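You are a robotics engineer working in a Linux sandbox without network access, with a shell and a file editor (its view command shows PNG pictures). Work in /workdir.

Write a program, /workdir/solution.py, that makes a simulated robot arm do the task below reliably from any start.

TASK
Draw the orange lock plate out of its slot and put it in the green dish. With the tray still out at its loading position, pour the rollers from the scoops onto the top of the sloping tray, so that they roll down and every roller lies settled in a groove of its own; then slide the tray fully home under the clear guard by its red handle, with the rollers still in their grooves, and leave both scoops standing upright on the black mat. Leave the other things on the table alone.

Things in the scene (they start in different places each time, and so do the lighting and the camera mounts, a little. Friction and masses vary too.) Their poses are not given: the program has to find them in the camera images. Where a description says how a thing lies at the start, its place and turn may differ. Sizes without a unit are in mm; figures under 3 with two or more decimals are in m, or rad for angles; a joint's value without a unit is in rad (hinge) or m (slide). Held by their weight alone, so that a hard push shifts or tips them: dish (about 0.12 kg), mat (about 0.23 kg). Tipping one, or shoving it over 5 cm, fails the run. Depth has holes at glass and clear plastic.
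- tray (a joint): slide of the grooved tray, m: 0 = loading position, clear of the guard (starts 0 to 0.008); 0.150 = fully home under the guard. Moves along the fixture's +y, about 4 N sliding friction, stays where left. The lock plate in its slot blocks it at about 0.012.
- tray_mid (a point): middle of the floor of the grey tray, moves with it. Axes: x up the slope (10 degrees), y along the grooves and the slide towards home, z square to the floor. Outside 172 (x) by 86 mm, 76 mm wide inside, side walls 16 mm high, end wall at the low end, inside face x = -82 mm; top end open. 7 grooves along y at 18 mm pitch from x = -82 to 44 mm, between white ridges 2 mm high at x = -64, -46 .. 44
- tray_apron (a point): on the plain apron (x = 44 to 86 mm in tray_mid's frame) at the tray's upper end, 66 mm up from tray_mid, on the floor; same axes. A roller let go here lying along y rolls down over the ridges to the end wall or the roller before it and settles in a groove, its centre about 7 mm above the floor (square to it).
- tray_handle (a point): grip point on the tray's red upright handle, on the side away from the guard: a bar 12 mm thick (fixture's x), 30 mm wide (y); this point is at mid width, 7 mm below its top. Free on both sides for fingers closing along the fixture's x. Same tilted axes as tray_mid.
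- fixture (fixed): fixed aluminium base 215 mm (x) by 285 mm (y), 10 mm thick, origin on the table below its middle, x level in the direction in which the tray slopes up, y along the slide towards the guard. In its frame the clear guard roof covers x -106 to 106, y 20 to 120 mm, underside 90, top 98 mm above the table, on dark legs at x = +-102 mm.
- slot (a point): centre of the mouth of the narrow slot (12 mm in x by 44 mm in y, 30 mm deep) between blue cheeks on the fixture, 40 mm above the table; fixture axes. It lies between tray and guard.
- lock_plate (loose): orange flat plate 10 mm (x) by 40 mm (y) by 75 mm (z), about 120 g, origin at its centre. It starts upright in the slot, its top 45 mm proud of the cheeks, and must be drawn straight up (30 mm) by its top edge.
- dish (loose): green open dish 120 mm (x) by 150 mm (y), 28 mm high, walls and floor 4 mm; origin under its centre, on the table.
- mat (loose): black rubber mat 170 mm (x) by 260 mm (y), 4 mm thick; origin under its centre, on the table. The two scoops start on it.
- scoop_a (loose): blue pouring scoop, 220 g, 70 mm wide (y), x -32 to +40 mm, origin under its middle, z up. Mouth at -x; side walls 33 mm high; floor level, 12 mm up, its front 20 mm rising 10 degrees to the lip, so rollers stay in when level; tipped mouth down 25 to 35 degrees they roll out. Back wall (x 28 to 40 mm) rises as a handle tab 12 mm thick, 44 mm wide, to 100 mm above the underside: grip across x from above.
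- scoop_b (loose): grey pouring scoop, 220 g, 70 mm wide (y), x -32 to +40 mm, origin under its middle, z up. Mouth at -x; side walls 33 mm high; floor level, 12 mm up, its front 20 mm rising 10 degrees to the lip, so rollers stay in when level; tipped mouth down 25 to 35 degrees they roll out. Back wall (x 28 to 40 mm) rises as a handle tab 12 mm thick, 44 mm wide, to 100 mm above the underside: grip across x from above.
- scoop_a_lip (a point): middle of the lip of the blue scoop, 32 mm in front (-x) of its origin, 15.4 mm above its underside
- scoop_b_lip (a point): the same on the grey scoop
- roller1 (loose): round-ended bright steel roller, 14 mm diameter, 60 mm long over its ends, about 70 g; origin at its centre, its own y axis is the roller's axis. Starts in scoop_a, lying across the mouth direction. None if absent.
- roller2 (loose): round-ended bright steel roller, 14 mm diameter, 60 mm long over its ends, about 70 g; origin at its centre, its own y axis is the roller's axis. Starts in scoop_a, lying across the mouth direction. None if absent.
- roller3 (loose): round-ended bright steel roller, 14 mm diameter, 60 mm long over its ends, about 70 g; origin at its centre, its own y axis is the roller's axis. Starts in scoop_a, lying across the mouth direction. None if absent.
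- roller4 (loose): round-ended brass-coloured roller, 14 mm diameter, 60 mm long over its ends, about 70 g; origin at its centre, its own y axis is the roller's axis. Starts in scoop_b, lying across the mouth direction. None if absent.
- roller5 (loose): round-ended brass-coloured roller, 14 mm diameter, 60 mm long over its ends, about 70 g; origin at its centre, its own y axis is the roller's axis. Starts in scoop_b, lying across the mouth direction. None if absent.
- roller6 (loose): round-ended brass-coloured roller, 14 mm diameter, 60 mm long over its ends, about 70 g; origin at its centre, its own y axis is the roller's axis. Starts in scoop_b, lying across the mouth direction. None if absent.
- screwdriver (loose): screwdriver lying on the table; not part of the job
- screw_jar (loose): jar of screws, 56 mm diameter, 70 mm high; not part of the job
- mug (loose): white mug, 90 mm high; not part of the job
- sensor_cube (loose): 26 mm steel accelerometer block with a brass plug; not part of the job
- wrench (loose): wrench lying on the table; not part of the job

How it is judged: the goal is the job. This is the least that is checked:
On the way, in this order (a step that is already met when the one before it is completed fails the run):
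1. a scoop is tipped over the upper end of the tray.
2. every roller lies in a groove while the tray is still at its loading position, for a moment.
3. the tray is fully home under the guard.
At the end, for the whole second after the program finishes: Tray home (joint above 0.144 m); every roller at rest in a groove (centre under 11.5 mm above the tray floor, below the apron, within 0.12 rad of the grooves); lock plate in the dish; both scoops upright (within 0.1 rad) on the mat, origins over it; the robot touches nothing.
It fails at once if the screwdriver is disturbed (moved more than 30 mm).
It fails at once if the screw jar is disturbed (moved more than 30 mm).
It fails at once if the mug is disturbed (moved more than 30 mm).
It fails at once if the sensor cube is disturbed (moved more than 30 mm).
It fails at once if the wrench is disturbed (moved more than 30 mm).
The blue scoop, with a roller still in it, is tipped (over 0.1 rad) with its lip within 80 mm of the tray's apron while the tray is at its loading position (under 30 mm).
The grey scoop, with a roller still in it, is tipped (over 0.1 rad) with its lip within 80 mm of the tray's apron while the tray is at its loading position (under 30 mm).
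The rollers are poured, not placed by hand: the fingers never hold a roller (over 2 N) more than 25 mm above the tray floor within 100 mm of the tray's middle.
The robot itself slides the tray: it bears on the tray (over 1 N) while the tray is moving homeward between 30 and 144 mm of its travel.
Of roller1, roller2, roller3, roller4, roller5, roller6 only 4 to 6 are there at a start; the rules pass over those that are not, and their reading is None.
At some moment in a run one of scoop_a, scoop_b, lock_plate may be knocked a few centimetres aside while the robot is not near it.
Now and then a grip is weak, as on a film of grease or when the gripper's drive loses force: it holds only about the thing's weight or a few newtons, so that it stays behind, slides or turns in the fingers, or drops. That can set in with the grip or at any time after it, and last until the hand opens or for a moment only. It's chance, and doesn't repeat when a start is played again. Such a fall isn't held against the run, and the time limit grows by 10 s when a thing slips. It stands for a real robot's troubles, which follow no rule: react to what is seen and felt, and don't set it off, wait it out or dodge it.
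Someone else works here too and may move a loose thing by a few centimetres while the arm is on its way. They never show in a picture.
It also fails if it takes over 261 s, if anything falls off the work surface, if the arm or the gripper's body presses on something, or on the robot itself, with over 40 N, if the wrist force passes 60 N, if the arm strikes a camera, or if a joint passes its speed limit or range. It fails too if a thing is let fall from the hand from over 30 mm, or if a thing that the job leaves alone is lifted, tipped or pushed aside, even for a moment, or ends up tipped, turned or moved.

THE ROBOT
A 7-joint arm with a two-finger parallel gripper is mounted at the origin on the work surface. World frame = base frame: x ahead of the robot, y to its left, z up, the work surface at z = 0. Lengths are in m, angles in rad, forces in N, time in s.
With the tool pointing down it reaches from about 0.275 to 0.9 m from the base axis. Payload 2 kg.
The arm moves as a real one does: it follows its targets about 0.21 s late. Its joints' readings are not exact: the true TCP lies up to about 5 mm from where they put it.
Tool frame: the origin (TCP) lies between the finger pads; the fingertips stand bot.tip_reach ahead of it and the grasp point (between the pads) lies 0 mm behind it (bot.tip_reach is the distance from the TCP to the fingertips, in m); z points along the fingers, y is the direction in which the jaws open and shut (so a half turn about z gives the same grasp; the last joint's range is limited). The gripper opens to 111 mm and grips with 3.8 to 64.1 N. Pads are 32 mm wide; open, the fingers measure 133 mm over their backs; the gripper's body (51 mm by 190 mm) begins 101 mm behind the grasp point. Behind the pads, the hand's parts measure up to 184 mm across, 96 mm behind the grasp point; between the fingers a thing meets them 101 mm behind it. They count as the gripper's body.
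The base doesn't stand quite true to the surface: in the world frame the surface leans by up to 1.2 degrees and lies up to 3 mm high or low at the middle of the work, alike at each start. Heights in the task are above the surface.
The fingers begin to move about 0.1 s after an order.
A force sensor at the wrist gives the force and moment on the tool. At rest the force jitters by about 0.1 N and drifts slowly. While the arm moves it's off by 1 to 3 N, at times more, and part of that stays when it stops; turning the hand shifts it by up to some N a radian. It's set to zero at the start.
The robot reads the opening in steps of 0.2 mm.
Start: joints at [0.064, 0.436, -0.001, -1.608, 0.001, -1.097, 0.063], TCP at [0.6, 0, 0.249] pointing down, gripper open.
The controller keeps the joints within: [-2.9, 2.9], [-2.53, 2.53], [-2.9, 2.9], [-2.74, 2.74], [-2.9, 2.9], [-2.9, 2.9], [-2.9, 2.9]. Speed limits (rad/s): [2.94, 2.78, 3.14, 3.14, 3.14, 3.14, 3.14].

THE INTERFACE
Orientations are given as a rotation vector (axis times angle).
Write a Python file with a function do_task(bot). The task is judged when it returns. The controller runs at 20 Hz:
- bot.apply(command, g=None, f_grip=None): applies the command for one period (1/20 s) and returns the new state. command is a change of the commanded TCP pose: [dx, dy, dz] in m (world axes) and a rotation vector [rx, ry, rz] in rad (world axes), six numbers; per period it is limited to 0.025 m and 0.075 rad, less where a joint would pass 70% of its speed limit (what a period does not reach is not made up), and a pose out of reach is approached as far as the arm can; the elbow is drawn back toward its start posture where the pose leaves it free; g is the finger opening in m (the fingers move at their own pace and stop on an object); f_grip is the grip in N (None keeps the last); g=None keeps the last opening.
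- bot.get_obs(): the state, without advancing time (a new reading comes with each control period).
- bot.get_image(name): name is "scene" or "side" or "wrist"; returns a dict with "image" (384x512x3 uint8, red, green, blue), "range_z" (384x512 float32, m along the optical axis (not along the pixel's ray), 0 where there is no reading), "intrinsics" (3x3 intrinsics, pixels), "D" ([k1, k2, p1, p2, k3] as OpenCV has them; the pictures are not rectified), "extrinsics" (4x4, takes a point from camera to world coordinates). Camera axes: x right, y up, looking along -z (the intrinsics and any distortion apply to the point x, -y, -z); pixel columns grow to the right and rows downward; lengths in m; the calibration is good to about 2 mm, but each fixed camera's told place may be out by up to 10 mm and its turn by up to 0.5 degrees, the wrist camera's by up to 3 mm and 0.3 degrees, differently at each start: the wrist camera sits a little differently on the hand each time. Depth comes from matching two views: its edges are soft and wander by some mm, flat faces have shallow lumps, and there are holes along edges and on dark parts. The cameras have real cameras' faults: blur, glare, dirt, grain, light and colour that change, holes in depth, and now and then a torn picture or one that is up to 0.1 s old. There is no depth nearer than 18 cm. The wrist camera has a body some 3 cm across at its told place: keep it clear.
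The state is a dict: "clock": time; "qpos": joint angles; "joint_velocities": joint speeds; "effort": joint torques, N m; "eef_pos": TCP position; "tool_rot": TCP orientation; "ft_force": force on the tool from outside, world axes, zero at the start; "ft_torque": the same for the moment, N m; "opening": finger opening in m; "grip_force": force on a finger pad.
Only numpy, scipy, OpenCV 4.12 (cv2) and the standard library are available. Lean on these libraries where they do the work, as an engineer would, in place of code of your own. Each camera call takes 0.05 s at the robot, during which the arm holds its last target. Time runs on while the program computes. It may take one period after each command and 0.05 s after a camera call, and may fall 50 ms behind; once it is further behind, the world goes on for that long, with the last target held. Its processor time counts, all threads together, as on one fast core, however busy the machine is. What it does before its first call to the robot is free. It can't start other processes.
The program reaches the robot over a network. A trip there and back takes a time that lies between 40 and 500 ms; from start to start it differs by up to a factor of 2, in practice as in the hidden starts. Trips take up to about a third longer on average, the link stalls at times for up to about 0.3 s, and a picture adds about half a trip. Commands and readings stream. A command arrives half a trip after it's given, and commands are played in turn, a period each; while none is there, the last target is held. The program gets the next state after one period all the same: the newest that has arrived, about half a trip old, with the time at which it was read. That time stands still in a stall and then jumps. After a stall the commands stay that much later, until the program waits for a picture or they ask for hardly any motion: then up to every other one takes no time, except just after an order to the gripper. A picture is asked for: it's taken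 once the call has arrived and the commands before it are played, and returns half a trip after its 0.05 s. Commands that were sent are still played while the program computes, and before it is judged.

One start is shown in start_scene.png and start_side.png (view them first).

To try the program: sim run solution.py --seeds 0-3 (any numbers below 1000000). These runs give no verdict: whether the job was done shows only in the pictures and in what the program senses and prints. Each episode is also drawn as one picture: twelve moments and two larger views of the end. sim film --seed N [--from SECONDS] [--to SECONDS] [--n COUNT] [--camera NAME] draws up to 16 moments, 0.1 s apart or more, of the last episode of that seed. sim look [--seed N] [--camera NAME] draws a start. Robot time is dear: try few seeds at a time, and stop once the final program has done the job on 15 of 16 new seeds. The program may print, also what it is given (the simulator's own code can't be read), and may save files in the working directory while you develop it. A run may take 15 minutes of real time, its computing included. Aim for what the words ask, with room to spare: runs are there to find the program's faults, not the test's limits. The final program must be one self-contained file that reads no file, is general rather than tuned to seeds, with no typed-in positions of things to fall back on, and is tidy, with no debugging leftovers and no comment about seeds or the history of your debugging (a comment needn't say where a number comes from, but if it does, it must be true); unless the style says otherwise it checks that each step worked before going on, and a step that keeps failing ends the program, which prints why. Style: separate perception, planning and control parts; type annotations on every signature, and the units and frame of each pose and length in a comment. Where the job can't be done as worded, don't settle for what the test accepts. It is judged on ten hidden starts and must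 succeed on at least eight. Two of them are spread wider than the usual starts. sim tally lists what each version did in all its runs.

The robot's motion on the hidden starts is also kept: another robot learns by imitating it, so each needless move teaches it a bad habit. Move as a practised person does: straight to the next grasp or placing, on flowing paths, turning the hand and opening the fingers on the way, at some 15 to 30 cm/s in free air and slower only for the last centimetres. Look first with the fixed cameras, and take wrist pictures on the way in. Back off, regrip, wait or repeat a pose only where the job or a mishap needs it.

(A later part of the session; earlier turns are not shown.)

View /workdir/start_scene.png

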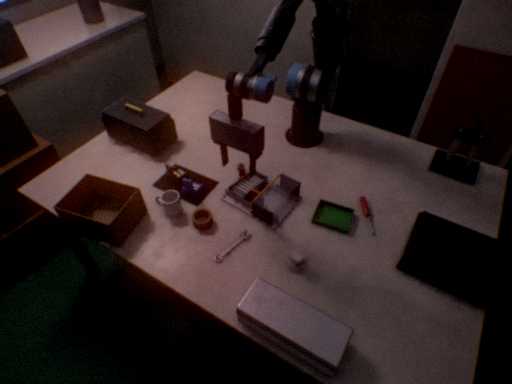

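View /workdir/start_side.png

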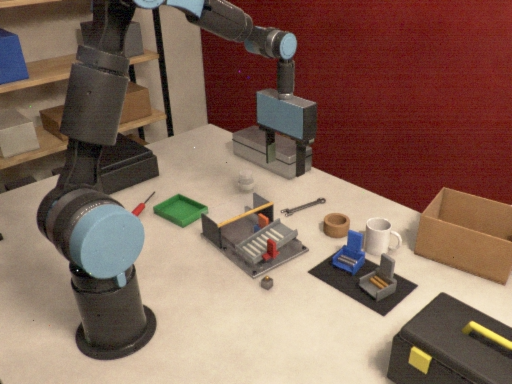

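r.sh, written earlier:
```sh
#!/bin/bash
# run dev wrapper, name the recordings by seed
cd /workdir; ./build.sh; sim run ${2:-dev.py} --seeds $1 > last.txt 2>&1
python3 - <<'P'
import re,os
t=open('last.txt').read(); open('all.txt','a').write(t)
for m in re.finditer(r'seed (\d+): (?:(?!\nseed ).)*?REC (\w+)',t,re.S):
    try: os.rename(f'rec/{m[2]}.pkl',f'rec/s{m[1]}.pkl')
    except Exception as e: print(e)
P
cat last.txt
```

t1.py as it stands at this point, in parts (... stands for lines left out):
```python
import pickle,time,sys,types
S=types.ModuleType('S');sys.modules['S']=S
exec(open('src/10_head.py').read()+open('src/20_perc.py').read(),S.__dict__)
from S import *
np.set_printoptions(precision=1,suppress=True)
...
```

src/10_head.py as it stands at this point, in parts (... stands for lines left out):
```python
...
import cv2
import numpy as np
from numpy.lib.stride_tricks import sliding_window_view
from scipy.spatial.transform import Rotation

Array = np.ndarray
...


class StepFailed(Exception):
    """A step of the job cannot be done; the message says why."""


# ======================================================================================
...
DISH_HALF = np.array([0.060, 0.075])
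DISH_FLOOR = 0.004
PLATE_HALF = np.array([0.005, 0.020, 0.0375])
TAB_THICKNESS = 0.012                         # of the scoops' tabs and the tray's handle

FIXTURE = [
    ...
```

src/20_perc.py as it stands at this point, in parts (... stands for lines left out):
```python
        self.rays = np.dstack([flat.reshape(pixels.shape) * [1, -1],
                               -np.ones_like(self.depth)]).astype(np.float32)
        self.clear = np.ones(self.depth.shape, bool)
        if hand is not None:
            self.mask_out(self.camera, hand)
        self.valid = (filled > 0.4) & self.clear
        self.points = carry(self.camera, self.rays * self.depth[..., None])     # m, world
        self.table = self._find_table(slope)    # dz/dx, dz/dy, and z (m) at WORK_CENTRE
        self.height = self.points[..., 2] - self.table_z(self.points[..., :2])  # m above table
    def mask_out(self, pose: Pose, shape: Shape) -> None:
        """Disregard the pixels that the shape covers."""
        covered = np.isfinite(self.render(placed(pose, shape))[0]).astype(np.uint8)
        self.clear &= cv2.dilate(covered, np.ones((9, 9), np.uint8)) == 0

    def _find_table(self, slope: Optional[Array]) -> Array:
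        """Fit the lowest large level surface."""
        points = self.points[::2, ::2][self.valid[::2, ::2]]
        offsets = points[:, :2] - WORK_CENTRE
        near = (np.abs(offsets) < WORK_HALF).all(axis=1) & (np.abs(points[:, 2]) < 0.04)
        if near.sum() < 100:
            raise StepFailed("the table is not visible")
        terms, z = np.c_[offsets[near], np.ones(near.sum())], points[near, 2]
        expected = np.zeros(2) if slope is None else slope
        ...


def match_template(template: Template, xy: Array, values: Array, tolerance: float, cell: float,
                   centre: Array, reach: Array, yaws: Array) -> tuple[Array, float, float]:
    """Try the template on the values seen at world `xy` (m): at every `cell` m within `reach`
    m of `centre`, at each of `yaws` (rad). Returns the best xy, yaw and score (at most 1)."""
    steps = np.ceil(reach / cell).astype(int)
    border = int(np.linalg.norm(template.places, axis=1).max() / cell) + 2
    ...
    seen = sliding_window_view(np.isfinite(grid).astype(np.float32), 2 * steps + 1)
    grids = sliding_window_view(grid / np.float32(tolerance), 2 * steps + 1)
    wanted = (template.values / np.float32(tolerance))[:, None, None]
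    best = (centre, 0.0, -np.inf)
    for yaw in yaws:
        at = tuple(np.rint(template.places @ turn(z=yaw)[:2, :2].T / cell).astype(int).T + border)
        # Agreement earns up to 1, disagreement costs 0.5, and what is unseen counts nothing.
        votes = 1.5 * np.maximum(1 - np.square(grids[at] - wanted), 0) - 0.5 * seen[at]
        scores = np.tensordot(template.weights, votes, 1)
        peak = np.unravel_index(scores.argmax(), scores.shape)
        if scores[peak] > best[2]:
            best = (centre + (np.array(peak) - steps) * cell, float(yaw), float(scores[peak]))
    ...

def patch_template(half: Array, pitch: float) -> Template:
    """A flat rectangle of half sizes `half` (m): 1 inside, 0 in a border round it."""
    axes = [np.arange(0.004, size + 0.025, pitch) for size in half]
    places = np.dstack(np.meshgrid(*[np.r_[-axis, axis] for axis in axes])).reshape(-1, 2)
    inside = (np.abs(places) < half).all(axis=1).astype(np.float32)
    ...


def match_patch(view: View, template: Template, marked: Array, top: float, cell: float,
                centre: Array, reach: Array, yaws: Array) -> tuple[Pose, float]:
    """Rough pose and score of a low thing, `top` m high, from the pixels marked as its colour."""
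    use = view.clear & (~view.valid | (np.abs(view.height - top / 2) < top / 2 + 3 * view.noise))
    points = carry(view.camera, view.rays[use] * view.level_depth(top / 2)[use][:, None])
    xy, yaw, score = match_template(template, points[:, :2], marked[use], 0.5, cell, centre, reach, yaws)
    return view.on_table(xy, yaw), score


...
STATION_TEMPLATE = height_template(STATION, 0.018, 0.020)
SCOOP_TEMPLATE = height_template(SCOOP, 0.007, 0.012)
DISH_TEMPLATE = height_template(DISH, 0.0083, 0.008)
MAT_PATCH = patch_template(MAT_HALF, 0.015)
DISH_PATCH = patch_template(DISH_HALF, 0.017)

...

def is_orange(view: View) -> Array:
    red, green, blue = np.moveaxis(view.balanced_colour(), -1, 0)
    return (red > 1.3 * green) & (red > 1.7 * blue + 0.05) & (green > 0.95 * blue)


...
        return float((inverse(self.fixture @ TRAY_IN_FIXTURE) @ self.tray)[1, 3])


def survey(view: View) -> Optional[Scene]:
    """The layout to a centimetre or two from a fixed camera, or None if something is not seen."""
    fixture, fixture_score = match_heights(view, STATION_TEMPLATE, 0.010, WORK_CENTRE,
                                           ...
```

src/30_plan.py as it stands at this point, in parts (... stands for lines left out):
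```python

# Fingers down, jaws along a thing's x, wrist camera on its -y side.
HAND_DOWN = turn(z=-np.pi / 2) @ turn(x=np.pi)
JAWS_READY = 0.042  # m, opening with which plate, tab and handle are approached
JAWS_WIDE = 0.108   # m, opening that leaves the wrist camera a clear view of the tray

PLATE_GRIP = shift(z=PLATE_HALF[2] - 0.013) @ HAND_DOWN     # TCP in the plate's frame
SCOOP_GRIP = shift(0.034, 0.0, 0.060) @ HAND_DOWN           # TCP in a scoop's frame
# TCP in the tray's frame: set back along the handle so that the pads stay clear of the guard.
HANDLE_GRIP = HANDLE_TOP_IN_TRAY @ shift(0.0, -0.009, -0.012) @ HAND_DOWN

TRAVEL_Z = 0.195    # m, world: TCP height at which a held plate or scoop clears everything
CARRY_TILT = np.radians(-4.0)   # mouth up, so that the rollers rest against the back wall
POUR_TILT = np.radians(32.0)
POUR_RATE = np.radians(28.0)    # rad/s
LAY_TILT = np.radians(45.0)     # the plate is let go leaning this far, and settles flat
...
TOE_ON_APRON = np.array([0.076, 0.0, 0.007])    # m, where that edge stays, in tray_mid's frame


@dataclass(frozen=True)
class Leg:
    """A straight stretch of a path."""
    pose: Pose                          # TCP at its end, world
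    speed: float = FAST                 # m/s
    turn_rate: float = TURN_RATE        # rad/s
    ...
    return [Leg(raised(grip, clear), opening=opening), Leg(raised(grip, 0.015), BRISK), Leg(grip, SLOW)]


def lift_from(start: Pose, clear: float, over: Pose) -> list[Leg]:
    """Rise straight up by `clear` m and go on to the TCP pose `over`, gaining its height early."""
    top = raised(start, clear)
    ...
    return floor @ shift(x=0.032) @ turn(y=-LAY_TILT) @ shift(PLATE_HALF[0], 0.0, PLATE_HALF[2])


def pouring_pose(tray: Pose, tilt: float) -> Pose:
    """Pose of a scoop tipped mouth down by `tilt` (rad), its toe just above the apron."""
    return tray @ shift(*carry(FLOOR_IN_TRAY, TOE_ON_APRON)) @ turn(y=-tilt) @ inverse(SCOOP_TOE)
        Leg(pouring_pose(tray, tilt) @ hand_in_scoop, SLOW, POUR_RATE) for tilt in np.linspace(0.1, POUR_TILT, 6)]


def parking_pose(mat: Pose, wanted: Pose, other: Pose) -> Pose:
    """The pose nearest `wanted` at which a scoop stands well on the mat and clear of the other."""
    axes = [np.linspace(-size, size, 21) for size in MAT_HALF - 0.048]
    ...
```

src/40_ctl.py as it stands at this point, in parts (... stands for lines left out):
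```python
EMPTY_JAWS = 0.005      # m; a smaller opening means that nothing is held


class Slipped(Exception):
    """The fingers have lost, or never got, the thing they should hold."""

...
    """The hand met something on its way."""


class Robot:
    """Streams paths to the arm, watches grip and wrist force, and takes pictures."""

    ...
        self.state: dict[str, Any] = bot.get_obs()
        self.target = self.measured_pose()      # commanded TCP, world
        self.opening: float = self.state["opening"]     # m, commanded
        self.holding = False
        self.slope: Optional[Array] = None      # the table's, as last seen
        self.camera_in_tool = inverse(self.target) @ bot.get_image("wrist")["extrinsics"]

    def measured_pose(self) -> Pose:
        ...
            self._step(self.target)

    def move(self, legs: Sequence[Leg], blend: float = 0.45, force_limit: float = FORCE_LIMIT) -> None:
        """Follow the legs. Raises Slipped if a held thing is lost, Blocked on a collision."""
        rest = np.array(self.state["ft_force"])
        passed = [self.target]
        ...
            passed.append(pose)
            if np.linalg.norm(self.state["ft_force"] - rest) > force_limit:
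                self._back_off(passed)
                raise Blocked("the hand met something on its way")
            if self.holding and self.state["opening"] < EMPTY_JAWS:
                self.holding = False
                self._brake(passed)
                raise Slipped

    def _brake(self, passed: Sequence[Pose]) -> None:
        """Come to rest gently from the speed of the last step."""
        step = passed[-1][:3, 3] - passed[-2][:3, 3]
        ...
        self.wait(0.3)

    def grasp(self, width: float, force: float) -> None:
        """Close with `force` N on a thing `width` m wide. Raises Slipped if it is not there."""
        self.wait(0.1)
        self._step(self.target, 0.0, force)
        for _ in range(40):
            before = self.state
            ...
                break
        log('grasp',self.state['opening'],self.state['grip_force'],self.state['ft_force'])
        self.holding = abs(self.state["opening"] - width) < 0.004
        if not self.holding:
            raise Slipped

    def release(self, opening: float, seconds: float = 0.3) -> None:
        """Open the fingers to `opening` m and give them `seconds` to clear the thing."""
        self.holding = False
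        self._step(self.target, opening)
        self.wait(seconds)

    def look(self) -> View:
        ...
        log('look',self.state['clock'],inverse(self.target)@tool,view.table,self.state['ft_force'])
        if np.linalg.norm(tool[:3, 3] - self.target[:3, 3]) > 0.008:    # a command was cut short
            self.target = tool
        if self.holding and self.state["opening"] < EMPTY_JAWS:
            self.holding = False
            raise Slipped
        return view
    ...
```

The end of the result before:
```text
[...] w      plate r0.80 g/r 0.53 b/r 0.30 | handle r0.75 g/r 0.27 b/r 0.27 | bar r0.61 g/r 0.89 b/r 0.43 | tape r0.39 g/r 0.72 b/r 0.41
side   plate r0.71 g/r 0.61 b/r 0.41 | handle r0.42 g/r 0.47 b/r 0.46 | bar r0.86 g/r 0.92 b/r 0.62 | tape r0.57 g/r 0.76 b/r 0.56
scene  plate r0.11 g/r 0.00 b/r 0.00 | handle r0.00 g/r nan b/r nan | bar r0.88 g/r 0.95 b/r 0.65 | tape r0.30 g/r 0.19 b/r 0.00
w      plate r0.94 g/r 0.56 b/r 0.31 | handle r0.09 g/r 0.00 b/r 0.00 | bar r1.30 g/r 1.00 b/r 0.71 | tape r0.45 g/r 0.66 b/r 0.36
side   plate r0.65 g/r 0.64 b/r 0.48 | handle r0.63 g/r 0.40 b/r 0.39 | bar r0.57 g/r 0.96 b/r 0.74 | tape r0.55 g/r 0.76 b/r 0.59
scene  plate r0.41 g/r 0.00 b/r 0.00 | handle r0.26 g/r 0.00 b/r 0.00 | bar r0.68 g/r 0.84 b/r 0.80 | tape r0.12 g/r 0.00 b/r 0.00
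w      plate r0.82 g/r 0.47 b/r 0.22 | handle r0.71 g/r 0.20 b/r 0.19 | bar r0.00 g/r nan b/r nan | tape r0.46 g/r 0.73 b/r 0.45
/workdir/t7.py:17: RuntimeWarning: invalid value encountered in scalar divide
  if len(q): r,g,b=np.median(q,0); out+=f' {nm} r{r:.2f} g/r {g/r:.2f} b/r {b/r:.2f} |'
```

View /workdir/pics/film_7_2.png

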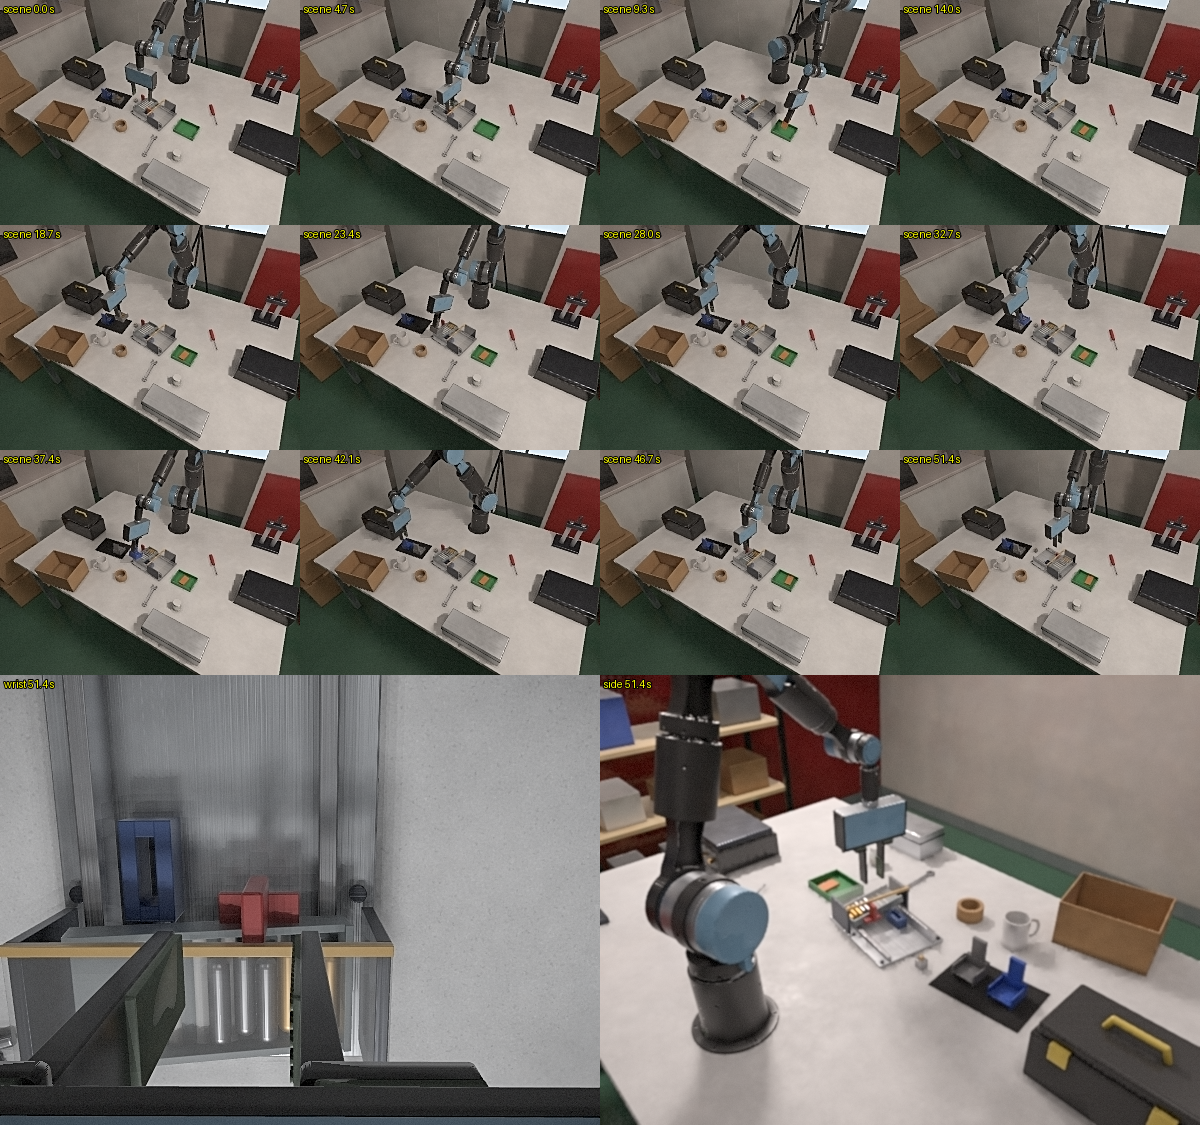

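```bash
cd /workdir; python3 - <<'E'
s=open('src/10_head.py').read()
s=s.replace("from scipy.spatial","from scipy.signal import find_peaks\nfrom scipy.spatial")
s=s.replace('''    """A step of the job cannot be done; the message says why."""
''','''    """A step of the job keeps failing; the message says why."""


class Setback(Exception):
    """One try at a step went wrong; the message says how."""
''')
s=s.replace("TAB_THICKNESS = 0.012  ","""RIDGES = -0.064 + 0.018 * np.arange(7)        # x in tray_mid's frame
SEATS = np.r_[-0.075, RIDGES[:-1] + 0.007]    # x at which a roller rests in each groove
TAB_THICKNESS = 0.012  """)
open('src/10_head.py','w').write(s)

s=open('src/20_perc.py').read()
s=s.replace('raise StepFailed("the table is not visible")','raise Setback("the table is not visible")')
s=s.replace("""centre: Array, reach: Array, yaws: Array) -> tuple[Array, float, float]:
    \"\"\"Try the template on the values seen at world `xy` (m): at every `cell` m within `reach`
    m of `centre`, at each of `yaws` (rad). Returns the best xy, yaw and score (at most 1).\"\"\"""",
"""centre: Array, reach: Array, yaws: Array, unseen: float = 0.0) -> tuple[Array, float, float]:
    \"\"\"Try the template on the values seen at world `xy` (m): at every `cell` m within `reach`
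    m of `centre`, at each of `yaws` (rad). Agreement scores up to 1, disagreement -0.5, and a
    place that is not seen `unseen`. Returns the best xy, yaw and mean score.\"\"\"""")
s=s.replace("""        # Agreement earns up to 1, disagreement costs 0.5, and what is unseen counts nothing.
        votes = 1.5 * np.maximum(1 - np.square(grids[at] - wanted), 0) - 0.5 * seen[at]
        scores = np.tensordot(template.weights, votes, 1)
""","""        votes = 1.5 * np.maximum(1 - np.square(grids[at] - wanted), 0) - (0.5 + unseen) * seen[at]
        scores = np.tensordot(template.weights, votes, 1) + unseen - tie_break
""")
s=s.replace("    best = (centre, 0.0, -np.inf)\n","    tie_break = 0.05 * cell * np.hypot(*np.ogrid[-steps[0]:steps[0] + 1, -steps[1]:steps[1] + 1])\n    best = (centre, 0.0, -np.inf)\n")
s=s.replace("axes = [np.arange(0.004, size + 0.025, pitch) for size in half]","axes = [np.r_[np.arange(size - 0.004, 0.0, -pitch), size + 0.004, size + 0.018] for size in half]")
s=s.replace("""centre: Array, reach: Array, yaws: Array) -> tuple[Pose, float]:
    \"\"\"Rough pose and score of a low""","""centre: Array, reach: Array, yaws: Array, unseen: float = 0.0) -> tuple[Pose, float]:
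    \"\"\"Rough pose and score of a low""")
s=s.replace("marked[use], 0.5, cell, centre, reach, yaws)","marked[use], 0.5, cell,\n                                    centre, reach, yaws, unseen)")
s=s.replace("MAT_PATCH = patch_template(MAT_HALF, 0.015)","MAT_PATCH = patch_template(MAT_HALF, 0.018)")
s=s.replace("""    return (red > 1.3 * green) & (red > 1.7 * blue + 0.05) & (green > 0.95 * blue)""",
"""    hue = (green - blue) / np.maximum(red - blue, 1e-3)     # 0 is red, 1 is yellow
    return (red > 0.3) & (blue < 0.68 * red) & (hue > 0.17) & (hue < 0.41)""")
s=s.replace("""        self.clear &= cv2.dilate(covered, np.ones((9, 9), np.uint8)) == 0
""","""        self.clear &= cv2.dilate(covered, np.ones((9, 9), np.uint8)) == 0
        self.valid &= self.clear
""").replace("""        if hand is not None:
            self.mask_out(self.camera, hand)
        self.valid = (filled > 0.4) & self.clear
""","""        self.valid = filled > 0.4
        if hand is not None:
            self.mask_out(self.camera, hand)
""")
s=s[:s.index("def survey(")]+'''def survey(view: View) -> Scene:
    """The layout, to a centimetre or two, from a fixed camera."""
    fixture, fixture_score = match_heights(view, STATION_TEMPLATE, 0.010, WORK_CENTRE,
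                                           np.array([0.27, 0.35]), fan(0.0, 66, 6))
    dish, dish_score = match_patch(view, DISH_PATCH, is_green(view), 0.028, 0.012,
                                   WORK_CENTRE, WORK_HALF, fan(0.0, 30, 15))
    mat, mat_score = match_patch(view, MAT_PATCH, is_dark(view), MAT_THICKNESS, 0.015,
                                 WORK_CENTRE, WORK_HALF, fan(0.0, 45, 15))
    log('survey',fixture_score,dish_score,mat_score)
    for name, score in (("fixture", fixture_score), ("dish", dish_score), ("mat", mat_score)):
        if score < 0.2:
            raise Setback(f"the {name} is not seen")
    fixture, _ = fit_shape(view, STATION, fixture)
    mat = locate_mat(view, mat)
    scoops: list[Pose] = []
    for _ in range(2):
        scoop = spot_scoop(view, mat, np.array([0.09, 0.13]), 40, scoops)
        if scoop is None:
            raise Setback("the two scoops are not seen on the mat")
        scoops.append(scoop)
    return Scene(fixture, fixture @ TRAY_IN_FIXTURE, dish, mat, scoops)


def spot_scoop(view: View, near: Pose, reach: Array, spread: float, skip: Sequence[Pose]) -> Optional[Pose]:
    """A standing scoop in a fixed camera's view: within `reach` m and `spread` degrees of
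    `near`, and not one of those in `skip`."""
    rough, score = match_heights(view, SCOOP_TEMPLATE, 0.006, near[:2, 3], reach,
                                 fan(yaw_of(near), spread, 10), MAT_THICKNESS, skip)
    log(' spot scoop',score,inverse(near)@rough)
    return fit_shape(view, SCOOP, rough, (0, 1, 5))[0] if score > 0.25 else None


def orange_blobs(view: View) -> list[Array]:
    """Points (m, world) of each orange thing on the table that is about as big as the lock plate."""
    marked = is_orange(view) & view.valid & (view.height > -0.015) & (view.height < TALLEST)
    count, labels, stats, _ = cv2.connectedComponentsWithStats(
        cv2.morphologyEx(marked.astype(np.uint8), cv2.MORPH_OPEN, np.ones((2, 2), np.uint8)))
    blobs = []
    for label in sorted(range(1, count), key=lambda i: -stats[i, cv2.CC_STAT_AREA])[:8]:
        member = (labels == label) & marked
        area = np.square(view.depth[member] / view.lens[0, 0]).sum()    # m^2, facing the camera
        points = view.points[member]
        if 2.5e-4 < area < 5e-3 and (np.abs(np.median(points[:, :2], axis=0) - WORK_CENTRE) < WORK_HALF).all():
            blobs.append(points)
    return blobs


def spot_plate(view: View, near: Pose) -> Optional[Array]:
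    """The middle (m, world) of the plate-like orange thing nearest to a pose."""
    middles = [np.median(points, axis=0) for points in orange_blobs(view)]
    log(' spot plate',*[carry(inverse(near),m) for m in middles])
    return min(middles, key=lambda middle: np.linalg.norm(middle[:2] - near[:2, 3]), default=None)


@dataclass(frozen=True)
class Plate:
    """The lock plate, whichever way it lies."""
    pose: Pose      # its centre, with z up and x across the narrower of its two level sizes
    half: Array     # m, half sizes along those axes


def locate_loose_plate(view: View, near: Array, heading: float) -> Optional[Plate]:
    """The plate lying within 10 cm of a point (m, world) in a wrist view. Of its two equal
    headings the one nearer `heading` (rad) is given."""
    for points in orange_blobs(view):
        if np.linalg.norm(np.median(points[:, :2], axis=0) - near[:2]) > 0.1:
            continue
        heights = points[:, 2] - view.table_z(points[:, :2])
        top = float(np.percentile(heights, 75))
        face = points[np.abs(heights - top) < (0.004 if top > 0.035 else 0.015), :2]
        centre, sizes, degrees = cv2.minAreaRect((1000 * face).astype(np.float32))
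        yaw = np.radians(degrees) + (np.pi / 2 if sizes[0] > sizes[1] else 0.0)
        yaw = heading + (yaw - heading + np.pi / 2) % np.pi - np.pi / 2
        half = min((PLATE_HALF[order] for order in ([0, 1, 2], [0, 2, 1], [1, 2, 0])),
                   key=lambda half: np.abs(2000 * half[:2] - sorted(sizes)).sum())
        rough = view.on_table(np.array(centre) / 1000, yaw, max(top - half[2], half[2]))
        pose, agreement = fit_shape(view, [Box(np.eye(4), half)], rough,
                                    FLOATING if half[2] < half[0] else STANDING)
        log('loose plate',top,sizes,half,agreement,pose)
        if agreement > 0.5:
            return Plate(pose, half)
    return None


def locate_station(view: View, scene: Scene) -> None:
    """Update fixture and tray from a wrist view that shows both, the tray at its loading position."""
    rough, score = match_heights(view, STATION_TEMPLATE, 0.004, scene.fixture[:2, 3], square(0.035),
                                 fan(yaw_of(scene.fixture), 8, 2))
    fixture, _ = fit_shape(view, STATION, rough)
    tray, agreement = fit_shape(view, TRAY, fixture @ TRAY_IN_FIXTURE @ shift(y=0.004),
                                around=placed(fixture, FIXTURE))
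    fixture, _ = fit_shape(view, FIXTURE + placed(PLATE_IN_FIXTURE, PLATE), fixture, around=placed(tray, TRAY))
    twist = yaw_of(inverse(fixture) @ tray)
    log('station',score,agreement,twist,fixture,inverse(fixture)@tray)
    if score < 0.2 or agreement < 0.8 or abs(twist) > 0.03:
        raise Setback("the wrist camera does not make out the fixture")
    scene.fixture, scene.tray = fixture @ turn(z=twist / 2), tray @ turn(z=-twist / 2)


def locate_slotted_plate(view: View, fixture: Pose) -> Optional[Plate]:
    """The plate, if a wrist view shows it standing in its slot."""
    points = carry(inverse(fixture @ PLATE_IN_FIXTURE), view.points[view.valid])
    top = (np.abs(points - [0.0, 0.0, PLATE_HALF[2]]) < [0.007, 0.022, 0.006]).all(axis=1)
    log('slotted',top.sum())
    return Plate(fixture @ PLATE_IN_FIXTURE, PLATE_HALF) if top.sum() > 25 else None


def locate_tray(view: View, scene: Scene) -> None:
    """Update the tray's place, not its heading, from a wrist view."""
    tray, agreement = fit_shape(view, LOADED_TRAY, scene.tray, (0, 1, 2), placed(scene.fixture, FIXTURE))
    log('tray',agreement,inverse(scene.tray)@tray)
    if agreement < 0.7:
        raise Setback("the wrist camera does not make out the tray")
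    scene.tray = tray


def locate_handle(view: View, scene: Scene) -> None:
    """Update the tray from its handle in a wrist view, wherever it is along its travel."""
    start = scene.fixture @ TRAY_IN_FIXTURE
    points = carry(inverse(start @ HANDLE_TOP_IN_TRAY), view.points[view.valid])
    top = points[(np.abs(points[:, 0]) < 0.008) & (np.abs(points[:, 2]) < 0.004)
                 & (points[:, 1] > -0.03) & (points[:, 1] < TRAY_TRAVEL + 0.008)]
    if len(top) < 25:
        raise Setback("the wrist camera does not make out the tray's handle")
    guess = start @ shift(y=float(np.percentile(top[:, 1], 3)) + 0.014)
    scene.tray, _ = fit_shape(view, LOADED_TRAY, guess, (0, 1), placed(scene.fixture, FIXTURE))
    log('handle',len(top),inverse(guess)@scene.tray,scene.slide())


def locate_dish(view: View, near: Pose) -> Pose:
    """The dish, within some centimetres of `near`, in a wrist view."""
    rough, score = match_heights(view, DISH_TEMPLATE, 0.004, near[:2, 3], square(0.07), fan(yaw_of(near), 44, 4))
    dish, agreement = fit_shape(view, DISH, rough, (0, 1, 5))
    log('dish',score,agreement,dish,inverse(near)@dish)
    if score < 0.25 or agreement < 0.6:
        raise Setback("the wrist camera does not make out the dish")
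    return dish


def locate_mat(view: View, near: Pose) -> Pose:
    """The mat, within some centimetres of `near`. Along edges out of view it stays where it was."""
    mat, score = match_patch(view, MAT_PATCH, is_dark(view), MAT_THICKNESS, 0.005, near[:2, 3],
                             square(0.05), fan(yaw_of(near), 12, 3), unseen=0.9)
    log('mat',score,inverse(near)@mat)
    return mat if score > 0.75 else near


def locate_scoop(view: View, near: Pose, others: Sequence[Pose]) -> Optional[Pose]:
    """A scoop standing within some centimetres of `near` in a wrist view, perhaps turned, or
    leaning over the mat's edge. `others` are scoops that are not meant."""
    for spread in (42, 175):
        rough, score = match_heights(view, SCOOP_TEMPLATE, 0.004, near[:2, 3], square(0.06),
                                     fan(yaw_of(near), spread, 7), MAT_THICKNESS / 2, others)
        if score > 0.5:
            break
    level, _ = fit_shape(view, SCOOP, rough, ground=MAT_THICKNESS)
    leaning, agreement = fit_shape(view, SCOOP, level, FLOATING, ground=MAT_THICKNESS)
    log('scoop',score,agreement,level,inverse(near)@level,inverse(level)@leaning)
    if score < 0.35 or agreement < 0.75:
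        return None
    return leaning if lean_of(inverse(level) @ leaning) > 0.035 else level


def locate_held_scoop(view: View, expected: Pose, around: Shape) -> Optional[Pose]:
    """The scoop in the fingers, where it may have slid down or turned."""
    for slid in (0.0, 0.014, 0.028, 0.042):
        scoop, agreement = fit_shape(view, SCOOP, expected @ shift(z=-slid), FLOATING, around)
        log('held',agreement,inverse(expected)@scoop)
        if agreement > 0.85:
            return scoop
    return None


def count_in_scoop(view: View, scoop: Pose) -> int:
    """How many rollers lie in the scoop, from how much of its floor they cover in a wrist view."""
    points = carry(inverse(scoop), view.points[view.valid])
    floor = points[(np.abs(points - [-0.003, 0.0, 0.02]) < [0.027, 0.02, 0.015]).all(axis=1)]
    covered = 0.054 * float(np.mean(floor[:, 2] > 0.0205)) if len(floor) else 0.0     # m
    log('in scoop',len(floor),covered/0.013)
    return round(covered / 0.013)


def obstacles(view: View) -> Array:
    """World xy (m) of things that stand on the table or the mat."""
    standing = (view.valid & (view.height > 0.014) & (view.height < TALLEST)).astype(np.uint8)
    return view.points[::3, ::3][cv2.erode(standing, np.ones((3, 3), np.uint8))[::3, ::3] > 0][:, :2]


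@dataclass(frozen=True)
class Load:
    """The rollers in the tray, from the low end up, in tray_mid's frame."""
    places: Array       # m, x of each
    tops: Array         # m, height of each one's top above the floor
    skews: Array        # rad, each one's turn from the grooves

    def grooves(self) -> Array:
        """The groove whose seat each roller is nearest to."""
        return np.abs(self.places[:, None] - SEATS).argmin(axis=1)

    def unsettled(self) -> Array:
        """Indices of the rollers that do not lie squarely in the seat of a groove of their own."""
        shared = np.r_[False, np.diff(self.grooves()) == 0]
        astray = np.abs(self.places - SEATS[self.grooves()]) > 0.0035
        return np.flatnonzero(shared | astray | (self.tops > 0.0175) | (np.abs(self.skews) > 0.1))


def read_tray(view: View, tray: Pose) -> Load:
    """Find the rollers as humps in the tray's height profile in a wrist view."""
    points = carry(inverse(tray @ FLOOR_IN_TRAY), view.points[view.valid])
    points = points[(np.abs(points - [0.001, 0.0, 0.014]) < [0.082, 0.021, 0.02]).all(axis=1)]
    along = np.arange(-0.081, 0.083, 0.0005)

    def humps(part: Array) -> tuple[Array, Array]:
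        weights = np.exp(-0.5 * np.square((part[:, 0] - along[:, None]) / 0.0012))
        profile = weights @ part[:, 2] / (weights.sum(axis=1) + 1e-6)
        peaks, _ = find_peaks(profile, height=0.0105, distance=20, prominence=0.0004)
        return along[peaks], profile[peaks]

    places, tops = humps(points)
    ends = []
    for side in (-1, 1):
        found = np.r_[humps(points[side * points[:, 1] > 0.004])[0], np.inf]
        ends.append(found[np.abs(found - places[:, None]).argmin(axis=1)])
    load = Load(places, tops, np.nan_to_num((ends[1] - ends[0]) / 0.025, posinf=0.0, neginf=0.0))
    log('load',load.places*1000,load.tops*1000,load.skews*57,load.unsettled())
    return load
'''
open('src/20_perc.py','w').write(s)

s=open('src/30_plan.py').read()
s=s.replace("PLATE_GRIP = shift(z=PLATE_HALF[2] - 0.013) @ HAND_DOWN     # TCP in the plate's frame\n","")
s=s.replace("POUR_TILT = np.radians(32.0)","POUR_TILT = np.radians(28.0)")
s=s.replace("JAWS_READY = 0.042  # m, opening with which plate, tab and handle are approached","JAWS_ROOM = 0.030   # m, how much wider than a thing the jaws are when they approach it\nJAWS_READY = TAB_THICKNESS + JAWS_ROOM")
s=s.replace("""

@dataclass(frozen=True)
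class Leg""","""
# The nudge: shut fingers lean uphill, so that their tip is a wedge that fits between two rollers.
NUDGE_LEAN = np.radians(30.0)                   # from square to the tray's floor
WEDGE_IN_TOOL = shift(0.0, -0.010, 0.011)       # the wedge's edge
# Its path: x from the gap between the rollers (m), height above the floor (m), speed (m/s).
NUDGE_PATH = ((0.0, 0.045, FAST), (0.0, 0.022, BRISK), (0.0, 0.0125, 0.035), (0.010, 0.0065, 0.025),
              (0.018, 0.0075, 0.025), (0.0185, 0.0075, 0.004), (0.008, 0.014, 0.018), (0.008, 0.03, SLOW))


@dataclass(frozen=True)
class Leg""")
a=s.index("def lift_from"); b=s.index("def pouring_pose")
s=s[:a]+'''def lift_to(start: Pose, clear: float, end: Pose, opening: Optional[float] = None) -> list[Leg]:
    """Rise straight up by `clear` m and go on to the TCP pose `end`, gaining its height early."""
    top = raised(start, clear)
    gap = end[:2, 3] - top[:2, 3]
    share = min(0.3, 0.03 / max(float(np.linalg.norm(gap)), 1e-6))
    crest = (shift(*(top[:2, 3] + share * gap), max(top[2, 3], end[2, 3]))
             @ turn(*(share * rotation_between(top, end))) @ shift(*-top[:3, 3]) @ top)
    return [Leg(raised(start, min(clear, 0.01)), 1.5 * SLOW), Leg(top, BRISK), Leg(crest),
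            Leg(end, opening=opening)]


def facing(pose: Pose, yaw: float) -> Pose:
    """The same pose turned about its z to the world heading `yaw` (rad)."""
    return pose @ turn(z=yaw - yaw_of(pose))


def viewpoint(grip: Pose, back: float, z: float = TRAVEL_Z) -> Pose:
    """TCP pose at world height `z` (m) over a TCP pose, but `back` m away from the wrist camera's
    side, so that the fingers do not hide what is below."""
    return at_height(grip @ shift(x=-back), z)


def tray_viewpoint(tray: Pose) -> Pose:
    """TCP pose over the handle from which the whole tray shows between wide-open fingers."""
    return viewpoint(tray @ HANDLE_GRIP, 0.0)


def plate_grip(plate: Plate) -> Pose:
    """TCP in the plate's frame: by its top edge, or with the fingertips just off what it lies on."""
    return shift(z=max(plate.half[2] - 0.013, 0.0135 - plate.half[2])) @ HAND_DOWN


def laying_pose(dish: Pose, plate: Plate, yaw: float) -> Pose:
    """Pose at which the plate is let go in the dish: flat if it is held so, otherwise leaning
    on its foot, so that it settles flat in the middle."""
    floor = facing(dish, yaw) @ shift(z=DISH_FLOOR + 0.0015)
    if plate.half[2] < plate.half[0]:
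        return floor @ shift(z=plate.half[2] + 0.002)
    return floor @ shift(x=plate.half[2] - 0.004) @ turn(y=-LAY_TILT) @ shift(plate.half[0], 0.0, plate.half[2])


'''+s[b:]
a=s.index("def parking_pose")
s=s[:a]+'''def parking_pose(mat: Pose, wanted: Pose, blocked: Array) -> Pose:
    """The pose nearest `wanted` at which a scoop stands well on the mat, with it and the opening
    fingers clear of the points `blocked` (m, world xy)."""
    axes = [np.linspace(-size, size, 21) for size in MAT_HALF - 0.052]
    places = carry(mat, np.stack(np.meshgrid(*axes, [MAT_THICKNESS]), axis=-1).reshape(-1, 3))
    offsets = (blocked - places[:, None, :2]) @ wanted[:2, :2]
    gaps = (np.abs(offsets - [0.015, 0.0]) - [0.047, 0.035]).max(axis=2).min(axis=1)
    costs = np.linalg.norm(places[:, :2] - wanted[:2, 3], axis=1) + 20 * np.maximum(0.02 - gaps, 0.0)
    return shift(*(places[costs.argmin()] - mat[:3, 3])) @ facing(mat, yaw_of(wanted))


def mat_margin(mat: Pose, scoop: Pose) -> float:
    """How far (m) the scoop's origin is inside the mat's nearest edge."""
    return float((MAT_HALF - np.abs((inverse(mat) @ scoop)[:2, 3])).min())


def gap_to_nudge(load: Load) -> float:
    """x (m, tray_mid's frame) just below the roller that has to move up a groove. Pushing it takes
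    along those above it and frees the one below."""
    crowded = np.flatnonzero(load.places < SEATS[np.minimum(np.arange(len(load.places)), 6)] - 0.006)
    index = crowded[0] if len(crowded) else load.unsettled()[0]
    return float(max(load.places[index], SEATS[1]) - 0.007)


def nudging_legs(tray: Pose, gap: float, deeper: float, jaw_offset: float) -> list[Leg]:
    """Wedge the shut fingers in at `gap` (m), roll the rollers above it over their ridges and
    let them back gently. `deeper` (m) lowers the stroke; `jaw_offset` is as in Robot."""
    hand = turn(y=NUDGE_LEAN) @ HAND_DOWN @ inverse(shift(y=jaw_offset) @ WEDGE_IN_TOOL)
    return [Leg(tray @ FLOOR_IN_TRAY @ shift(gap + x, 0.0, z - deeper) @ hand, speed, opening=0.0)
            for x, z, speed in NUDGE_PATH]
'''
open('src/30_plan.py','w').write(s)

s=open('src/40_ctl.py').read()
a=s.index("class Slipped"); b=s.index("class Robot")
s=s[:a]+s[b:]
s=s.replace("        self.holding = False\n        self.slope","        self.holding = False\n        self.jaw_offset = 0.0   # m, tool y at which the wrist camera sees the middle of the jaws\n        self.slope")
s=s.replace("Raises Slipped if a held thing is lost, Blocked on a collision.","Losing a held thing or meeting an obstacle is a Setback.")
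s=s.replace('raise Blocked("the hand','raise Setback("the hand')
s=s.replace("""                self._brake(passed)
                raise Slipped""","""                self._brake(passed)
                raise Setback("it slipped out of the fingers")""")
s=s.replace(" Raises Slipped if it is not there.","").replace("""        if not self.holding:
            raise Slipped""","""        if not self.holding:
            raise Setback("the fingers did not close on it")""").replace("""            self.holding = False
            raise Slipped""","""            self.holding = False
            raise Setback("it slipped out of the fingers")""")
s=s.replace("""        self.wait(0.1)
        self._step(self.target, 0.0, force)""","""        self.wait(0.15)
        self._step(self.target, 0.0, force)""")
s=s.replace('''    def _brake(''','''    def travel(self, pose: Pose, opening: Optional[float] = None) -> None:
        """Go to a TCP pose at travelling height, rising first if the hand is among things."""
        if np.allclose(pose, self.target, atol=0.004) and opening in (None, self.opening):
            return
        clear = TRAVEL_Z - 0.05 - self.target[2, 3]
        self.move(lift_to(self.target, clear, pose, opening) if clear > 0 else [Leg(pose, opening=opening)])

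    def _brake(''')
open('src/40_ctl.py','w').write(s)
E
cat > src/50_job.py <<'E'


# ======================================================================================
# The job
# ======================================================================================

TRIES = 5
PLATE_FORCE, SCOOP_FORCE, HANDLE_FORCE = 20.0, 45.0, 12.0   # N of grip
ON_MAT = 0.030      # m that a scoop's origin has to be inside the mat's edge
HOME = TRAY_TRAVEL - 0.003      # m of slide from which the tray counts as home


def insist(what: str, step: Callable[[], None]) -> None:
    """Try a step until it works. Each try starts from the state that the last one left."""
    for _ in range(TRIES):
        try:
            return step()
        except Setback as setback:
            reason = str(setback)
            print(f"{what}: {reason}")
    raise StepFailed(f"could not {what} in {TRIES} tries: {reason}")


class Job:
    """The steps of the job, each with its check."""

    def __init__(self, robot: Robot) -> None:
        self.robot = robot
        self.scene: Scene
        self.plate: Optional[Plate] = None      # as last picked up
        self.plate_seen: Optional[Array] = None  # m, world: where it lies once out of its slot
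        self.hand_in_scoop = SCOOP_GRIP         # TCP in the frame of the scoop that is held
        self.rollers = [0, 0]                   # most that were seen in each scoop
        self.loaded = [True, True]              # whether each scoop may still hold any
        self.nudges = 0

    def run(self) -> None:
        insist("survey the table", self.survey_table)
        insist("put the lock plate in the dish", lambda: self.stow_plate(self.scoop_viewpoint(0)))
        insist("empty the first scoop", lambda: self.serve_scoop(0, lambda: self.scoop_viewpoint(1), JAWS_READY))
        insist("empty the second scoop",
               lambda: self.serve_scoop(1, lambda: tray_viewpoint(self.scene.tray), JAWS_WIDE))
        insist("settle the rollers", self.settle_rollers)
        insist("slide the tray home", self.slide_tray)
        insist("leave everything in its place", self.tidy)

    def survey_table(self) -> None:
        try:
            view = self.robot.overview("side")
            self.scene = survey(view)
        except Setback:
            view = self.robot.overview("scene")
            self.scene = survey(view)
        self.robot.slope = view.table[:2]
        self.scene.scoops.sort(key=lambda scoop: np.linalg.norm(scoop[:2, 3] - self.scene.tray[:2, 3]))

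    # ---- Lock plate ----

    def stow_plate(self, onward: Pose) -> None:
        """Put the plate in the dish and go on to the TCP pose `onward`."""
        robot, scene = self.robot, self.scene
        if not robot.holding:
            self.pick_plate()
        yaw = yaw_of(scene.fixture)
        robot.travel(viewpoint(facing(scene.dish, yaw) @ HAND_DOWN, 0.0))
        scene.dish = locate_dish(robot.look(), scene.dish)
        release = laying_pose(scene.dish, self.plate, yaw) @ plate_grip(self.plate)
        robot.move(descend_to(release, 0.04))
        robot.release(2 * self.plate.half[0] + 0.024)
        withdrawn = release @ shift(z=-0.045)
        upright = shift(*(withdrawn[:2, 3] - onward[:2, 3])) @ onward
        robot.move([Leg(withdrawn, BRISK), Leg(at_height(upright, TRAVEL_Z - 0.015), turn_rate=1.3),
                    Leg(onward, opening=JAWS_READY)])
        self.plate_seen = scene.dish[:3, 3]
        if not self.plate_in_dish(robot.overview("side")):
            raise Setback("it is not in the dish")

    def pick_plate(self) -> None:
        robot, scene = self.robot, self.scene
        plate = None
        in_slot = scene.fixture @ PLATE_IN_FIXTURE
        if self.plate_seen is None and (self.plate is None or np.linalg.norm(robot.target[:2, 3] - in_slot[:2, 3]) < 0.05):
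            robot.travel(viewpoint(in_slot @ HAND_DOWN, 0.008, 0.24), JAWS_READY)
            view = robot.look()
            locate_station(view, scene)
            plate = locate_slotted_plate(view, scene.fixture)
        self.plate = plate = plate or self.find_loose_plate()
        grip = plate.pose @ plate_grip(plate)
        robot.move(descend_to(grip, 0.05, 2 * plate.half[0] + JAWS_ROOM))
        robot.grasp(2 * plate.half[0], PLATE_FORCE)

    def find_loose_plate(self) -> Plate:
        """Look for the plate after it has been dropped or knocked away."""
        robot = self.robot
        heading = yaw_of(self.scene.fixture)
        lost_at = robot.target if self.plate_seen is None else shift(*self.plate_seen)
        spot = spot_plate(robot.overview("side"), lost_at)
        if spot is None:
            spot = spot_plate(robot.overview("scene"), lost_at)
        self.plate_seen = lost_at[:3, 3] if spot is None else spot
        robot.travel(viewpoint(shift(*self.plate_seen) @ turn(z=heading) @ HAND_DOWN, 0.02, 0.23), JAWS_WIDE)
        plate = locate_loose_plate(robot.look(), self.plate_seen, heading)
        if plate is None:
            raise Setback("it is nowhere to be seen")
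        self.plate_seen = None
        return plate

    def plate_in_dish(self, view: View) -> bool:
        """Check in a fixed camera's view, and from above if that leaves a doubt."""
        scene = self.scene
        dish, _ = match_patch(view, DISH_PATCH, is_green(view), 0.028, 0.006, scene.dish[:2, 3],
                              square(0.05), fan(yaw_of(scene.dish), 0, 1))
        spot = spot_plate(view, dish)
        if spot is not None and (np.abs(carry(inverse(dish), spot)[:2]) < DISH_HALF - 0.01).all():
            return True
        self.robot.travel(viewpoint(facing(dish, yaw_of(scene.fixture)) @ HAND_DOWN, 0.02, 0.23), JAWS_WIDE)
        view = self.robot.look()
        scene.dish = locate_dish(view, scene.dish)
        spot = spot_plate(view, scene.dish)
        return spot is not None and (np.abs(carry(inverse(scene.dish), spot)) < [*DISH_HALF - 0.008, 0.03]).all()

    # ---- Scoops ----

    def scoop_viewpoint(self, index: int) -> Pose:
        return viewpoint(self.scene.scoops[index] @ SCOOP_GRIP, 0.025)

    def serve_scoop(self, index: int, onward: Callable[[], Pose], opening: float) -> None:
        """Empty a scoop into the tray, stand it on the mat, and go on to the TCP pose that
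        `onward` gives, the jaws at `opening` m."""
        robot = self.robot
        try:
            if not robot.holding:
                self.pick_scoop(index)
            sound = not self.loaded[index] or self.pour(index)
            self.park_scoop(index, sound)
        except Setback:
            if robot.lost_at is not None:
                self.scene.scoops[index] = robot.lost_at @ inverse(self.hand_in_scoop)
            raise
        if not sound:
            raise Setback("it slid in the fingers and was set down for a new grip")
        robot.travel(onward(), opening)
        if not self.scoop_on_mat(index, robot.overview("side")):
            raise Setback("it does not stand on the mat")

    def pick_scoop(self, index: int) -> None:
        robot, scene = self.robot, self.scene
        others = [scene.scoops[1 - index]]
        robot.travel(self.scoop_viewpoint(index), JAWS_READY)
        view = robot.look()
        scoop = locate_scoop(view, scene.scoops[index], others)
        if scoop is None:
            spotted = spot_scoop(robot.overview("side"), scene.scoops[index], square(0.15), 180, others)
            scene.scoops[index] = scene.scoops[index] if spotted is None else spotted
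            raise Setback("it does not stand where it was last seen")
        scene.scoops[index], scene.mat = scoop, locate_mat(view, scene.mat)
        count = count_in_scoop(view, scoop)
        self.rollers[index], self.loaded[index] = max(count, self.rollers[index]), count > 0
        self.hand_in_scoop = SCOOP_GRIP
        robot.move(descend_to(scoop @ SCOOP_GRIP, 0.065))
        robot.grasp(TAB_THICKNESS, SCOOP_FORCE)

    def inspect_held_scoop(self, around: Shape) -> tuple[View, int]:
        """Update where the scoop sits in the hand. Returns the wrist view, with the scoop masked
        out, and the number of rollers that show in the scoop."""
        view = self.robot.look()
        hand = self.robot.tool_in(view)
        scoop = locate_held_scoop(view, hand @ inverse(self.hand_in_scoop), around)
        if scoop is None:
            raise Setback("the wrist camera does not make out the scoop in the hand")
        self.hand_in_scoop = inverse(scoop) @ hand
        count = count_in_scoop(view, scoop)
        view.mask_out(scoop, SCOOP)
        return view, count

    def pour(self, index: int) -> bool:
        """Carry the scoop to the tray and tip it, unless it is found to be sliding in the fingers."""
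        robot, scene = self.robot, self.scene
        over = at_height(pouring_pose(scene.tray, CARRY_TILT) @ SCOOP_GRIP, TRAVEL_Z)
        if not np.allclose(over, robot.target, atol=0.004):
            robot.move(lift_to(robot.target, max(TRAVEL_Z - 0.05 - robot.target[2, 3], 0.0), over), blend=0.6)
        view, _ = self.inspect_held_scoop(scene.station())
        grip_in_tool = inverse(self.hand_in_scoop) @ SCOOP_GRIP
        log('grip',grip_in_tool,robot.state['grip_force'])
        if np.linalg.norm(grip_in_tool[:3, 3]) > 0.012:
            return False
        robot.jaw_offset = float(grip_in_tool[1, 3])
        locate_tray(view, scene)
        robot.move(pouring_legs(scene.tray, self.hand_in_scoop), blend=0.35)
        robot.wait(0.4)
        self.loaded[index] = False
        return True

    def park_scoop(self, index: int, emptied: bool) -> None:
        """Stand the held scoop on the mat, where it came from if that place is still good."""
        robot, scene = self.robot, self.scene
        other = placed(scene.scoops[1 - index], SCOOP)
        outline = np.vstack([part.corners()[:, :2] for part in other])
        wanted = parking_pose(scene.mat, scene.scoops[index], outline)
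        robot.travel(viewpoint(wanted @ SCOOP_GRIP, 0.07))
        view, count = self.inspect_held_scoop(other)
        if emptied and count:
            self.loaded[index] = True
            raise Setback("a roller has stayed in it")
        scene.mat = locate_mat(view, scene.mat)
        scene.scoops[index] = parking_pose(scene.mat, wanted, np.vstack([obstacles(view), outline]))
        log('park',inverse(scene.mat)@scene.scoops[index])
        robot.move(descend_to(raised(scene.scoops[index] @ self.hand_in_scoop, 0.001), 0.10))
        robot.release(JAWS_READY)

    def scoop_on_mat(self, index: int, view: View) -> bool:
        """Check in a fixed camera's view that a scoop stands well on the mat."""
        scene = self.scene
        scoop = spot_scoop(view, scene.scoops[index], square(0.08), 60, [scene.scoops[1 - index]])
        if scoop is None:
            return False
        margin = mat_margin(locate_mat(view, scene.mat), scoop)
        log('on mat',margin)
        if margin < ON_MAT or np.linalg.norm(scoop[:2, 3] - scene.scoops[index][:2, 3]) > 0.025:
            scene.scoops[index] = scoop
        return margin >= ON_MAT

    # ---- Tray ----

    def inspect_tray(self) -> Load:
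        self.robot.travel(tray_viewpoint(self.scene.tray), JAWS_WIDE)
        view = self.robot.look()
        locate_tray(view, self.scene)
        return read_tray(view, self.scene.tray)

    def settle_rollers(self) -> None:
        """Rollers that run down together stop against each other, closer than the grooves are
        spaced, with one on a ridge. One stroke of the fingertips gives each its own groove."""
        robot, scene = self.robot, self.scene
        load = self.inspect_tray()
        if len(load.unsettled()):
            legs = nudging_legs(scene.tray, gap_to_nudge(load), min(0.0015 * self.nudges, 0.003), robot.jaw_offset)
            self.nudges += 1
            robot.move(legs + [Leg(raised(legs[-1].pose, 0.04)),
                               Leg(tray_viewpoint(scene.tray), opening=JAWS_WIDE)], blend=0.3)
            load = self.inspect_tray()
        if len(load.places) < sum(self.rollers):
            raise Setback(f"only {len(load.places)} of {sum(self.rollers)} rollers show in the tray")
        if len(load.unsettled()):
            raise Setback("not every roller lies in a groove of its own")

    def slide_tray(self) -> None:
        """Slide the tray by its handle. The light grip lets the pads slip at the end stop."""
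        robot, scene = self.robot, self.scene
        if self.tray_touched:
            self.check_slide()
            if scene.slide() > HOME:
                return
        self.tray_touched = True
        grip = scene.tray @ HANDLE_GRIP @ shift(y=-robot.jaw_offset)
        robot.move(descend_to(grip, 0.05, JAWS_READY))
        robot.grasp(TAB_THICKNESS, HANDLE_FORCE)
        along, rest = scene.fixture[:3, 1], TRAY_TRAVEL - scene.slide()
        robot.move([Leg(shift(*along * max(rest - 0.015, 0.0)) @ grip, 0.12),
                    Leg(shift(*along * (rest + 0.002)) @ grip, 0.035)])
        robot.release(JAWS_READY)
        self.check_slide()
        if scene.slide() < HOME:
            raise Setback(f"it stands {1000 * (TRAY_TRAVEL - scene.slide()):.0f} mm short of home")

    def check_slide(self) -> None:
        """Let go, rise, and see where the handle is."""
        robot = self.robot
        if robot.opening < JAWS_READY:
            robot.release(JAWS_READY)
        robot.travel(at_height(robot.target, TRAVEL_Z))
        locate_handle(robot.look(), self.scene)

    # ---- Last look ----

    def tidy(self) -> None:
        """Put back whatever has been knocked out of its place meanwhile."""
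        robot = self.robot
        while True:
            view = robot.overview("side")
            astray = [index for index in range(2) if not self.scoop_on_mat(index, view)]
            if astray:
                self.serve_scoop(astray[0], lambda: at_height(robot.target, TRAVEL_Z), JAWS_READY)
            elif not self.plate_in_dish(view):
                self.stow_plate(viewpoint(facing(self.scene.dish, yaw_of(self.scene.fixture)) @ HAND_DOWN, 0.0))
            else:
                return


def do_task(bot: Any) -> None:
    try:
        Job(Robot(bot)).run()
    except StepFailed as failure:
        print(f"Stopped: {failure}")
    else:
        print("Done: plate in the dish, each roller in its own groove, tray home, scoops on the mat.")
E
python3 - <<'E'
s=open('src/50_job.py').read()
s=s.replace("        self.nudges = 0\n","        self.nudges = 0\n        self.tray_touched = False\n")
open('src/50_job.py','w').write(s)
s=open('src/40_ctl.py').read()
s=s.replace("        self.holding = False\n        self.jaw","        self.holding = False\n        self.lost_at: Optional[Pose] = None     # TCP, world, when the thing last gripped got away\n        self.jaw")
s=s.replace("""            if self.holding and self.state["opening"] < EMPTY_JAWS:
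                self.holding = False
                self._brake(passed)""","""            if self._just_lost():
                self._brake(passed)""")
s=s.replace("""        if self.holding and self.state["opening"] < EMPTY_JAWS:
            self.holding = False
""","""        if self._just_lost():
""")
s=s.replace('''    def _brake(''','''    def _just_lost(self) -> bool:
        """Whether the jaws have shut on nothing where they held a thing."""
        lost = self.holding and self.state["opening"] < EMPTY_JAWS
        if lost:
            self.holding, self.lost_at = False, self.measured_pose()
        return lost

    def _brake(''')
s=s.replace("""        self.wait(0.15)
        self._step(self.target, 0.0, force)""","""        self.lost_at = None
        self.wait(0.15)
        self._step(self.target, 0.0, force)""")
s=s.replace('''    def release(self, opening: float, seconds: float = 0.3) -> None:
        """Open the fingers to `opening` m and give them `seconds` to clear the thing."""
        self.holding = False
        self._step(self.target, opening)
        self.wait(seconds)''','''    def release(self, opening: float) -> None:
        """Open the fingers to `opening` m once the arm has caught up, and let them clear the thing."""
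        self.holding = False
        self.wait(0.25)
        self._step(self.target, opening)
        self.wait(0.2)''')
open('src/40_ctl.py','w').write(s)
E
./r.sh 1-3
```

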